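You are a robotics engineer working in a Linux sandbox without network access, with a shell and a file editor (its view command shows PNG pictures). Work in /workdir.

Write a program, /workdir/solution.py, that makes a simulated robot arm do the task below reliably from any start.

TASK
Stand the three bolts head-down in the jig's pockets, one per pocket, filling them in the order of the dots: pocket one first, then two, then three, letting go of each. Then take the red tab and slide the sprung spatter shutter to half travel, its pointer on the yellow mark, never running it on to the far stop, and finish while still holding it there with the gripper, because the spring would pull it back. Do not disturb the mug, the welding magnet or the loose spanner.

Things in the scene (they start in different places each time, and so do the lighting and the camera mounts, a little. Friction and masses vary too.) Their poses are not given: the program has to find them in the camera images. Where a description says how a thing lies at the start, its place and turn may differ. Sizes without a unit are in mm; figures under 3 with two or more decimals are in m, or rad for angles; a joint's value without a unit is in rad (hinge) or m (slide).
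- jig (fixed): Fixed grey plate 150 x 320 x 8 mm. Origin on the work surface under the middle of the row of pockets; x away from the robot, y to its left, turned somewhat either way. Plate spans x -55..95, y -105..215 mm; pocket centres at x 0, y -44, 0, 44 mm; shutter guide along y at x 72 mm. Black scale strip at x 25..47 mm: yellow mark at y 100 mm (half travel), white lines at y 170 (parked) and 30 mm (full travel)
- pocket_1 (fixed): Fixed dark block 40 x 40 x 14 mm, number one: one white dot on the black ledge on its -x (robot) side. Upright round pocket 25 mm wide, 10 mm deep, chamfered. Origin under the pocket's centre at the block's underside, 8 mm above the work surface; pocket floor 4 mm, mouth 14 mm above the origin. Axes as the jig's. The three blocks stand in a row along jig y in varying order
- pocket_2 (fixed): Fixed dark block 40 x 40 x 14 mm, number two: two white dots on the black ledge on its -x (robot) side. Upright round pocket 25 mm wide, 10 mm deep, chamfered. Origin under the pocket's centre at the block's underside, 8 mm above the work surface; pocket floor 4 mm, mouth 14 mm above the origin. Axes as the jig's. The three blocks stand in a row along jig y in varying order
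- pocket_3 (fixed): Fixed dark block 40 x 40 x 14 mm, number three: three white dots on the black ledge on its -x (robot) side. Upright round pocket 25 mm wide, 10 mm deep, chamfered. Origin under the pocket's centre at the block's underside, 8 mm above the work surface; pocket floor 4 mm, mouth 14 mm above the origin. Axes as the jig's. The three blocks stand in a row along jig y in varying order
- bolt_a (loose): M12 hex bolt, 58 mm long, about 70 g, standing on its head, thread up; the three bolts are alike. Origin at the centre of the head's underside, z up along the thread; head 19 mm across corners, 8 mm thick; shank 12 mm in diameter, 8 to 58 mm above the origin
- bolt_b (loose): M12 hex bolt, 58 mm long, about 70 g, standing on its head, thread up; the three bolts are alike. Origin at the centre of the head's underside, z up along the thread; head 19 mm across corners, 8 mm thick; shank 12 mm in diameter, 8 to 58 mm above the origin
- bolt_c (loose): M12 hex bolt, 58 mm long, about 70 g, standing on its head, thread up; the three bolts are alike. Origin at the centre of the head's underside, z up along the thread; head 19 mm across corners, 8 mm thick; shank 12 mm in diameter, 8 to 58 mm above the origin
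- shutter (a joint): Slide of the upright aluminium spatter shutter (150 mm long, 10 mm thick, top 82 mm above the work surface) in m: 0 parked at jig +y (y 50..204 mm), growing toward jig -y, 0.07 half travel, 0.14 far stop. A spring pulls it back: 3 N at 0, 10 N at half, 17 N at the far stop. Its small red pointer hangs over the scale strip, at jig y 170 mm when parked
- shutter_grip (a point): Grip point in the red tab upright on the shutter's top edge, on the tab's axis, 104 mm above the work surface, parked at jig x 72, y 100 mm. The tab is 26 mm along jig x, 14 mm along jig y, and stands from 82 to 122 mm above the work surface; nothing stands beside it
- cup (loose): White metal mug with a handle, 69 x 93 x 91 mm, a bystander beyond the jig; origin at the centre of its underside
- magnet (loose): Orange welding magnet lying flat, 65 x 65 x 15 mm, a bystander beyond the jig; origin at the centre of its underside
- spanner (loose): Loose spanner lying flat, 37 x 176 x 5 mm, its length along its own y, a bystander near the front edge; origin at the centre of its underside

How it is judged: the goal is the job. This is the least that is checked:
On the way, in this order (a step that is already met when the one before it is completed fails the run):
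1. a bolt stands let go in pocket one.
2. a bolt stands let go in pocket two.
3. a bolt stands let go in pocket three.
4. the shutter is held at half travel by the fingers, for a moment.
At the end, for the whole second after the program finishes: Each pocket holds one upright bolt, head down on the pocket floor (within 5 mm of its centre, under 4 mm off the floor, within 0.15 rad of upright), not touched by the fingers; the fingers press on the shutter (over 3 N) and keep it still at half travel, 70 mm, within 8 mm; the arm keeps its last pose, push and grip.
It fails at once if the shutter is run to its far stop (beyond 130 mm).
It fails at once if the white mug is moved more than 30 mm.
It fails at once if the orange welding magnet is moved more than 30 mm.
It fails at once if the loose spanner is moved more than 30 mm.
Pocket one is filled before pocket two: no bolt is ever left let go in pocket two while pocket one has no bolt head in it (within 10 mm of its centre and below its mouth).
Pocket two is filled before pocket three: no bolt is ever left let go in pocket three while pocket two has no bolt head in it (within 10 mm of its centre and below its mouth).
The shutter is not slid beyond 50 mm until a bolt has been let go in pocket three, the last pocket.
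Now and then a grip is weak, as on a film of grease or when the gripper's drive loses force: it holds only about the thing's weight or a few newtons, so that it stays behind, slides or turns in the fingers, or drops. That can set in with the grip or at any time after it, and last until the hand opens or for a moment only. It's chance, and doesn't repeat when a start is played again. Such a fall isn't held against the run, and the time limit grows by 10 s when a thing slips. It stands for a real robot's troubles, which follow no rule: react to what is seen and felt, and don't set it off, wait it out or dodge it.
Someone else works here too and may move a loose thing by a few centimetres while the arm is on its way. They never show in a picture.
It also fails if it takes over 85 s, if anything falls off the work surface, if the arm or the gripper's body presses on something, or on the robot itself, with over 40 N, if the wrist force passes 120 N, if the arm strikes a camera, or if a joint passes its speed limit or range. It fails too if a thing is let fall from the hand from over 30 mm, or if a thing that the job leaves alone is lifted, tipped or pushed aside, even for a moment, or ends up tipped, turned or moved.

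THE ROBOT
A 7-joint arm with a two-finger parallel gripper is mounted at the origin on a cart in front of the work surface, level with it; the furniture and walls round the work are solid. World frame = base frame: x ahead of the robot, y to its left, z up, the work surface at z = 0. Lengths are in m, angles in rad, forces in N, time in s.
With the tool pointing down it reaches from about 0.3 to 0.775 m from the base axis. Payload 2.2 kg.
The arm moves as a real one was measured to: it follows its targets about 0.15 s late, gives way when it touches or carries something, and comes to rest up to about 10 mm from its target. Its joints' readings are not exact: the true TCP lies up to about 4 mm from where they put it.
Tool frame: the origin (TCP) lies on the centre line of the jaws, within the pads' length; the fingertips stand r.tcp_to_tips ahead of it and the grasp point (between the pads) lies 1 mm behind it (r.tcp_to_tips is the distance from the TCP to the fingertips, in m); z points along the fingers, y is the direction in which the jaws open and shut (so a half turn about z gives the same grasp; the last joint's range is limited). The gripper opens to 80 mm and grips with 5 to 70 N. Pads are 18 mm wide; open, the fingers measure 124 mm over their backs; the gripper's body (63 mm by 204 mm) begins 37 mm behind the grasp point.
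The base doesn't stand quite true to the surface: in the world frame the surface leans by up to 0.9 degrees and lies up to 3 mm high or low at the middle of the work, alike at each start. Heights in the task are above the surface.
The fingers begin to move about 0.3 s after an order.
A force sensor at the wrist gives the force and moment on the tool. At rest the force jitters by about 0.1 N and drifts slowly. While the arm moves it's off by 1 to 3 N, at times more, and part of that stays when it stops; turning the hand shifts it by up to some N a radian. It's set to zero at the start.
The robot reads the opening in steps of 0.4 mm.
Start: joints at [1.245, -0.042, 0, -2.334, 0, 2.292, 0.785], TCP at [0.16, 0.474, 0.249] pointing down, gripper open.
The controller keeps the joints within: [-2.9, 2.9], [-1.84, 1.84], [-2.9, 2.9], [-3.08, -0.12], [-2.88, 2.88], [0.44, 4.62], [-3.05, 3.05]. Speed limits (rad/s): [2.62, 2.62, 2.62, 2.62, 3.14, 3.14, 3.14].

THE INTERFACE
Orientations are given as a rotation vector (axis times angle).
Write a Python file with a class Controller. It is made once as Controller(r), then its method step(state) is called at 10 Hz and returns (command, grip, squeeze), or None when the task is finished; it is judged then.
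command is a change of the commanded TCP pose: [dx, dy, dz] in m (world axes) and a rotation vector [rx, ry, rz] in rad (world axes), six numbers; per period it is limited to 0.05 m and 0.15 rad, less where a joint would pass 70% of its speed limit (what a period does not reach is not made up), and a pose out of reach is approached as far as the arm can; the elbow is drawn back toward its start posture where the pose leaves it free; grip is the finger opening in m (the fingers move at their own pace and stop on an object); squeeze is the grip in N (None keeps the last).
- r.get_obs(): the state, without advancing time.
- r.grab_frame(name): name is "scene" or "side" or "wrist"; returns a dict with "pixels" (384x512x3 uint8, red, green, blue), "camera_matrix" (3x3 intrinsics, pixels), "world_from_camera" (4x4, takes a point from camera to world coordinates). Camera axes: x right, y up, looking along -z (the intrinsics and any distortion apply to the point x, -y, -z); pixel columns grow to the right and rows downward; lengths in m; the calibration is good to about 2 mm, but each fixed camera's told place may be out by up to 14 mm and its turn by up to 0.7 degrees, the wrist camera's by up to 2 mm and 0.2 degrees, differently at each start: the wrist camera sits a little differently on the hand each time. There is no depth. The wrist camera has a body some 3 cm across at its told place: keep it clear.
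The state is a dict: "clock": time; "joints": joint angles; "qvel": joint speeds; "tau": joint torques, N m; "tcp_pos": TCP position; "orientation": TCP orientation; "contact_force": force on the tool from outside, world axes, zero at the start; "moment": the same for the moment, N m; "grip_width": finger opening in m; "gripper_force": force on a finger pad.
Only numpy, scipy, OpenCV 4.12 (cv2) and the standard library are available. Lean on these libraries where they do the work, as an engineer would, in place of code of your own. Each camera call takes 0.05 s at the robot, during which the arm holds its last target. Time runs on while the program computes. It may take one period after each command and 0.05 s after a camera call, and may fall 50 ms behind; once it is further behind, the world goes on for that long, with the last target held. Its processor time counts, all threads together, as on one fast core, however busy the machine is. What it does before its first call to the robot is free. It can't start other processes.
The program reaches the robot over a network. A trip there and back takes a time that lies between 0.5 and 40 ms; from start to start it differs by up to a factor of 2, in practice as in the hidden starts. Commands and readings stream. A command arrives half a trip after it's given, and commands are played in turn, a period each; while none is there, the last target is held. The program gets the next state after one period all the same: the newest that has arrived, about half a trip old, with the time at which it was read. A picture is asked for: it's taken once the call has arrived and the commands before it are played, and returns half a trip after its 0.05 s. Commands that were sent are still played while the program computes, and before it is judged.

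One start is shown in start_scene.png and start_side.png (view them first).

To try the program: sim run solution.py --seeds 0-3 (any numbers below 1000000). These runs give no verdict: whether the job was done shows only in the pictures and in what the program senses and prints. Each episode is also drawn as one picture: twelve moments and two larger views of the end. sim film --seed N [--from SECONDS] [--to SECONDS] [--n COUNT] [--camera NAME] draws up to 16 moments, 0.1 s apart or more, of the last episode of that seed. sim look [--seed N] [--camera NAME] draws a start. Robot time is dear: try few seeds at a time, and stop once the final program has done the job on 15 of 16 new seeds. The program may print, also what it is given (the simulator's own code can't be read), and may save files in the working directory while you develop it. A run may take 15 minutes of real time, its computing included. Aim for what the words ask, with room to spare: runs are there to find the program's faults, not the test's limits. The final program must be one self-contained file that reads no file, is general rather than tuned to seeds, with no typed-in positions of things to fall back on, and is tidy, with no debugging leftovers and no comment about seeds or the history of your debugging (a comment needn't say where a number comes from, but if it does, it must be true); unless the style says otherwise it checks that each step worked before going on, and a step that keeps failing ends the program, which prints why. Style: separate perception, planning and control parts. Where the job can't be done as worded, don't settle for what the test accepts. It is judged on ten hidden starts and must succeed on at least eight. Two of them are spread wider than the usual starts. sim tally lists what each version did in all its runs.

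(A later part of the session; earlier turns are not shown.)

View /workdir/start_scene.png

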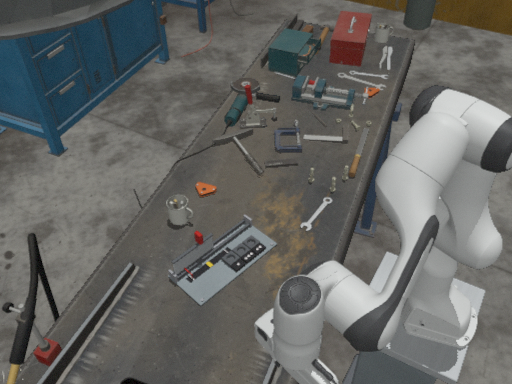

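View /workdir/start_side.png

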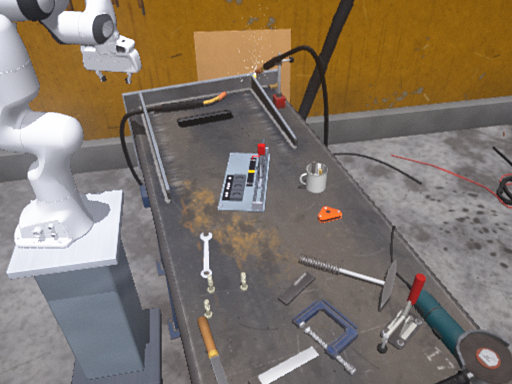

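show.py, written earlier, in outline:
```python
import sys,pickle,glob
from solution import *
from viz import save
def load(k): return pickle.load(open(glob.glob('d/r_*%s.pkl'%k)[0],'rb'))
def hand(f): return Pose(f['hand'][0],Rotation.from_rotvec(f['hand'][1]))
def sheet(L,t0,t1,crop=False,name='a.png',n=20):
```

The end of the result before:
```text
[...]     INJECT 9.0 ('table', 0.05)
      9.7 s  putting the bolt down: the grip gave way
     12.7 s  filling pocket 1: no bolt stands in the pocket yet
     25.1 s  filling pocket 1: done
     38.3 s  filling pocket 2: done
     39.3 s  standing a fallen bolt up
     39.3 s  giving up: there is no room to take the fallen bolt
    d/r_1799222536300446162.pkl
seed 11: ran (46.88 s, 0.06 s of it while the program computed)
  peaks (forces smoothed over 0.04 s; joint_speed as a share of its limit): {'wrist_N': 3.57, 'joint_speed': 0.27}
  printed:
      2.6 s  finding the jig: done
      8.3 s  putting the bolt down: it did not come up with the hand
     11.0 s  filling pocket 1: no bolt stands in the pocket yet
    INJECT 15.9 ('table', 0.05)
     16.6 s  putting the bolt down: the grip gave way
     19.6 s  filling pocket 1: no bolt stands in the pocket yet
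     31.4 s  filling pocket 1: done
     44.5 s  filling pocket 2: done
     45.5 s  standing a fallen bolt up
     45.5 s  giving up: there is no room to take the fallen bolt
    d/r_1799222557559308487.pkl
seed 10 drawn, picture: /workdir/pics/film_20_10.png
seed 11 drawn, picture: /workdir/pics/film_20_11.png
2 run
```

```bash
cd /workdir; python3 - <<'E'
from show import *
T=[]
for k,ts in (('6162',(9.6,12.7,15,39.3)),('8487',(16.5,19.6,22,45.5))):
    L=load(k)
    for t in ts:
        f=min(L['fr'],key=lambda f:abs(f['st']['clock']-t));v=View(f);im=f['pixels'].copy()
        j=find_jig(View(L['fr'][3]))
        for b in find_bolts(v,lambda p:floor_height(j,p)):
            print(k,t,j.to_local(b.base)*1000,b.axis*100,round(b.score,2))
            for p in v.project(bolt_outline(v,b)[0]): cv2.circle(im,tuple(np.round(p).astype(int).tolist()),0,(255,0,0))
        T.append(im)
save('a.png',np.vstack([np.hstack(T[:4]),np.hstack(T[4:])]))
E
python3 show.py 7194 8.6 10 t c c.png | cut -c1-170; python3 show.py 7194 60 63 t c c.png | cut -c1-170
```

View /workdir/a.png

```text
6162 9.6 [ -90.7 -171.2    4.3] [  0.   0. 100.] 0.49
6162 12.7 [ -31.1 -160.     8.5] [72.  69.2 -5. ] 0.87
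6162 15 [ -58.5 -368.4   -0.6] [  0.   0. 100.] 0.93
6162 39.3 [ -30.7 -160.1    8.3] [72.  69.2 -5. ] 0.88
6162 39.3 [ 0.9 -1.9 11.8] [  0.   0. 100.] 0.84
6162 39.3 [  3.  -47.9  21.6] [  0.   0. 100.] 0.76
8487 16.5 [ -52.  -119.     2.4] [  0.   0. 100.] 0.5
8487 19.6 [-36.2 -96.8  18.4] [ 7.6 99.6 -5. ] 0.9
8487 22 [ -45.7 -382.1   -2.1] [  0.   0. 100.] 0.91
8487 45.5 [ -0.1 -43.7  11.5] [  0.   0. 100.] 0.91
8487 45.5 [ 0.1 39.8 20.5] [  0.   0. 100.] 0.87
8487 45.5 [-36.2 -96.4  18.2] [18.2 98.2 -5. ] 0.83
8.61 [ 471.6 -144.5   62.1] [  9.8 -40.   -3.6] [9.2 6.3 0.2] [-0.3 -1.6  1.3 -0.1 -2.5 -1. ] [-0.3  2.4  0.3] 10.2 45.0
8.71 [ 466.9 -124.2   62.4] [ 12.7 -48.   -4.6] [10.9  5.8  0.9] [-0.4 -1.7  1.6 -0.9 -2.9 -1.1] [-0.2  0.5 -1.7] 10.2 45.0
8.81 [ 462.2 -103.9   62.7] [ 14.2 -49.9  -4.9] [11.5  6.7  2.4] [-0.6 -1.7  1.8 -1.4 -3.2 -1.3] [ 0.3  2.5 -1.2] 10.2 45.0
8.97 [457.5 -83.7  63. ] [ 12.3 -37.6  -3.7] [10.   6.5  5.6] [-0.7 -1.9  1.9 -1.8 -3.5 -1.5] [ 1.1  2.9 -0.9] 10.2 45.0
9.07 [452.8 -63.4  63.3] [ 12.8 -44.8  -2.6] [7.9 5.7 4.3] [-0.7 -2.1  2.  -2.2 -3.7 -1.7] [-0.1  1.   0.1] 10.2 45.0
9.17 [452.4 -56.8  61.2] [  8.3 -35.3  -0.1] [6.8 6.4 3.6] [-0.8 -2.1  2.  -2.4 -4.  -1.9] [-1.   0.2 -0.4] 10.2 45.0
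9.32 [452.4 -56.8  61.2] [ 1.7 -5.9  0.5] [5.8 5.4 5.5] [-0.8 -2.1  2.1 -2.8 -4.3 -2.2] [-0.4  3.6  1.3] 11.3 0.1
9.42 [452.4 -56.8  61.2] [-0.3  3.   0.3] [4.7 2.7 3.9] [-0.8 -2.7  2.2 -3.2 -4.6 -2.5] [-0.4  2.7 -1.3] 11.3 0.1
9.52 [452.4 -56.8  60.9] [-1.4  3.8 -0.1] [4.  1.8 0.8] [-0.6 -3.2  2.2 -3.8 -4.8 -2.6] [-1.4  2.4 -0.2] 11.3 0.1
9.62 [452.4 -56.8  59.8] [-1.4  2.7  1.1] [ 3.3  0.5 -1.1] [-0.3 -3.8  2.2 -4.5 -5.  -2.4] [-0.6  1.6  0.3] 11.3 0.1
9.72 [452.4 -56.8  57.4] [-1.4  2.   3.5] [ 2.8 -0.  -2.4] [ 0.  -4.2  2.2 -5.1 -4.9 -1.9] [-1.   1.8  0.8] 11.3 0.1
9.82 [452.4 -56.8  54.1] [-1.3  1.4  6.8] [ 2.1 -0.6 -2.6] [ 0.3 -4.5  2.2 -5.5 -4.8 -1.3] [-0.8  1.8  0.2] 11.3 0.1
9.92 [452.4 -56.8  50.5] [-1.3  0.9  9.7] [ 1.4 -1.5 -2.5] [ 0.6 -4.7  2.2 -5.8 -4.5 -0.8] [-0.5  2.3  0.3] 11.3 0.1
10 8.9 [-2.2 -1.  42.5] [ -29.     3.7 -999.6] 0.86 10.2 45.0
60.08 [516.6 174.3 106.5] [-1.5 17.9 -1.4] [-9.8 -4.7  5.2] [  3.5  -4.5   2.5  -8.6 -14.6   5.9] [ 1.7  7.  -2.1] 14.0 45.0
60.18 [517.6 168.6 106.5] [-1.5 18.  -1.4] [-9.3 -4.7  5.2] [  3.6  -5.1   2.5  -8.6 -14.6   5.9] [ 1.3  7.7 -2.7] 14.0 45.0
60.28 [518.6 162.8 106.5] [-1.5 18.1 -1.3] [-8.8 -4.6  5.3] [  3.7  -5.7   2.5  -8.6 -14.6   5.9] [ 0.   8.1 -2.5] 14.0 44.9
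60.38 [518.5 163.4 106.5] [-0.4 11.8 -1.3] [-8.8 -3.9  4.4] [  3.8  -6.3   2.5  -8.6 -14.6   5.9] [ 0.8  9.  -2.6] 14.0 5.0
60.48 [518.1 165.5 106.5] [ 0.9  4.1 -1.3] [-8.5 -3.2  4.1] [  3.9  -7.    2.5  -8.6 -14.6   5.9] [ 0.8  8.9 -2.3] 14.0 5.0
60.58 [517.4 169.8 106.5] [ 2.2 -3.3 -1.3] [-8.2 -3.1  3.5] [  4.   -7.6   2.5  -8.6 -14.6   5.9] [ 1.4  8.5 -2.2] 14.0 5.0
60.68 [516.4 175.8 106.5] [ 3.2 -9.  -1.3] [-8.2 -3.1  3.9] [  4.1  -8.    2.5  -8.6 -14.6   5.9] [ 2.5  8.4 -3.7] 14.0 5.0
60.78 [515.2 182.2 106.5] [  3.9 -13.7  -1.2] [-7.9 -3.9  7.2] [  4.1  -8.1   2.5  -8.6 -14.6   5.9] [ 6.4  8.7 -6.8] 14.0 5.0
60.88 [514.1 188.7 106.5] [  4.3 -15.7  -1.2] [-7.6 -4.5 11.5] [  4.1  -8.    2.5  -8.6 -14.6   5.9] [ 4.1  7.1 -4.7] 14.0 5.0
60.98 [513.  195.2 106.5] [  4.3 -15.8  -1.3] [-7.2 -5.6 13.5] [  4.1  -8.    2.5  -8.6 -14.6   5.9] [ 4.2  7.  -4.9] 14.0 5.0
61.08 [511.9 201.6 106.5] [  4.3 -15.6  -1.3] [-6.7 -6.7 14.1] [  4.1  -8.    2.5  -8.6 -14.6   5.9] [ 4.3  7.2 -2. ] 14.0 5.0
61.18 [510.8 207.5 106.5] [  4.3 -15.6  -1.3] [-6.1 -7.7 13.8] [  4.1  -7.9   2.5  -8.6 -14.6   5.9] [ 3.1  6.  -3.8] 14.0 5.0
61.28 [510.1 211.9 106.5] [  4.1 -14.3  -1.3] [-5.6 -8.8 13.5] [  4.1  -7.7   2.5  -8.6 -14.6   5.9] [ 3.9  4.9 -4.1] 14.0 5.0
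61.38 [509.7 214.  106.5] [  3.6 -11.   -1.3] [-5.1 -9.8 13.1] [  4.   -7.4   2.5  -8.6 -14.6   5.9] [ 4.   4.6 -3.2] 14.0 5.0
61.48 [509.6 214.5 106.5] [ 2.8 -6.7 -1.3] [ -4.6 -10.7  12.9] [  3.9  -6.9   2.5  -8.6 -14.6   5.9] [ 3.3  4.9 -3.5] 14.0 5.0
61.58 [509.6 214.5 106.5] [ 2.3 -3.4 -1.3] [ -4.3 -11.   12.5] [  3.9  -6.5   2.5  -8.6 -14.6   5.9] [ 3.   4.5 -3.6] 14.0 5.0
61.68 [509.6 214.5 106.5] [ 2.  -1.9 -1.3] [ -4.5 -10.6  12.2] [  3.8  -6.1   2.5  -8.6 -14.6   5.9] [ 3.3  4.3 -3.3] 14.0 5.0
61.78 [509.6 214.5 106.5] [ 2.  -1.7 -1.3] [ -4.6 -10.3  11.9] [  3.7  -5.7   2.5  -8.6 -14.6   5.9] [ 3.5  4.1 -3.1] 14.0 5.0
61.88 [509.6 214.5 106.5] [ 2.  -1.7 -1.3] [-4.9 -9.7  9.8] [  3.6  -5.2   2.5  -8.6 -14.6   5.9] [ 3.4  4.  -3.3] 14.0 45.0
61.98 [509.6 214.5 106.5] [ 1.9 -1.4 -1.3] [-5.  -9.4  9.9] [  3.6  -4.9   2.5  -8.6 -14.6   5.9] [ 3.5  4.  -3.1] 14.0 45.0
62.08 [509.6 214.5 106.5] [ 1.8 -0.9 -1.3] [-5.  -9.5 10. ] [  3.5  -4.6   2.5  -8.6 -14.6   5.9] [ 3.9  3.9 -3.3] 14.0 45.0
62.18 [509.6 214.5 106.5] [ 1.8 -0.5 -1.2] [-5.2 -9.3 10.6] [  3.5  -4.4   2.5  -8.6 -14.6   5.9] [2.8 1.7 0.1] 20.0 0.0
62.28 [509.6 214.5 106.5] [ 2.8 -1.9 -0.8] [-6.3 -9.7  8.1] [  3.4  -3.9   2.5  -8.6 -14.6   5.9] [ 2.7  1.4 -0. ] 29.5 0.0
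62.38 [509.6 214.5 106.5] [ 3.5 -2.9 -0.6] [-7.1 -9.9  6.3] [  3.3  -3.2   2.5  -8.6 -14.6   5.9] [2.7 0.9 0.2] 39.3 0.0
62.48 [509.6 214.5 106.5] [ 3.3 -2.6 -0.6] [-7.3 -9.8  6.9] [  3.2  -2.5   2.5  -8.6 -14.6   5.9] [ 2.9  0.9 -0.3] 44.2 0.0
62.58 [509.6 214.5 106.5] [ 3.  -1.7 -0.5] [-7.5 -9.8  8.8] [  3.1  -2.    2.5  -8.6 -14.6   5.9] [ 2.9  1.1 -0.4] 45.0 0.0
62.68 [509.6 214.5 119.1] [  2.7  -0.8 -13. ] [ -7.8 -10.   10.6] [  2.5  -1.8   2.6  -6.9 -12.4   3.6] [3.3 1.4 0.1] 45.0 0.0
62.78 [509.6 214.5 144.2] [  2.7  -0.3 -38. ] [ -8.1 -10.2  11.6] [  1.9  -1.8   2.6  -5.2 -10.4   1.3] [ 2.7  0.6 -0.6] 45.0 0.0
62.88 [509.6 214.5 156.5] [  3.7  -0.  -46.3] [ -8.4 -10.3   9.6] [ 1.5 -1.8  3.  -4.3 -9.2  0. ] [ 3.4  0.2 -2.2] 45.0 0.0
62.98 [509.6 214.5 156.5] [  5.4   0.1 -29.6] [ -7.9 -11.8   5.4] [ 1.  -1.8  3.5 -3.6 -8.2 -0.6] [ 3.9  1.3 -1.1] 45.0 0.0
Traceback (most recent call last):
  File "/workdir/show.py", line 25, in <module>
    sheet(L,t0,t1,'c' in sys.argv[4:],sys.argv[-1] if sys.argv[-1].endswith('png') else 'a.png')
    ~~~~~^^^^^^^^^^^^^^^^^^^^^^^^^^^^^^^^^^^^^^^^^^^^^^^^^^^^^^^^^^^^^^^^^^^^^^^^^^^^^^^^^^^^^^^
  File "/workdir/show.py", line 18, in sheet
    T=T[:n];T+=[T[0]*0]*(-len(T)%4);save(name,np.vstack([np.hstack(T[i:i+4]) for i in range(0,len(T),4)]))
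                ~^^^
IndexError: list index out of range
```

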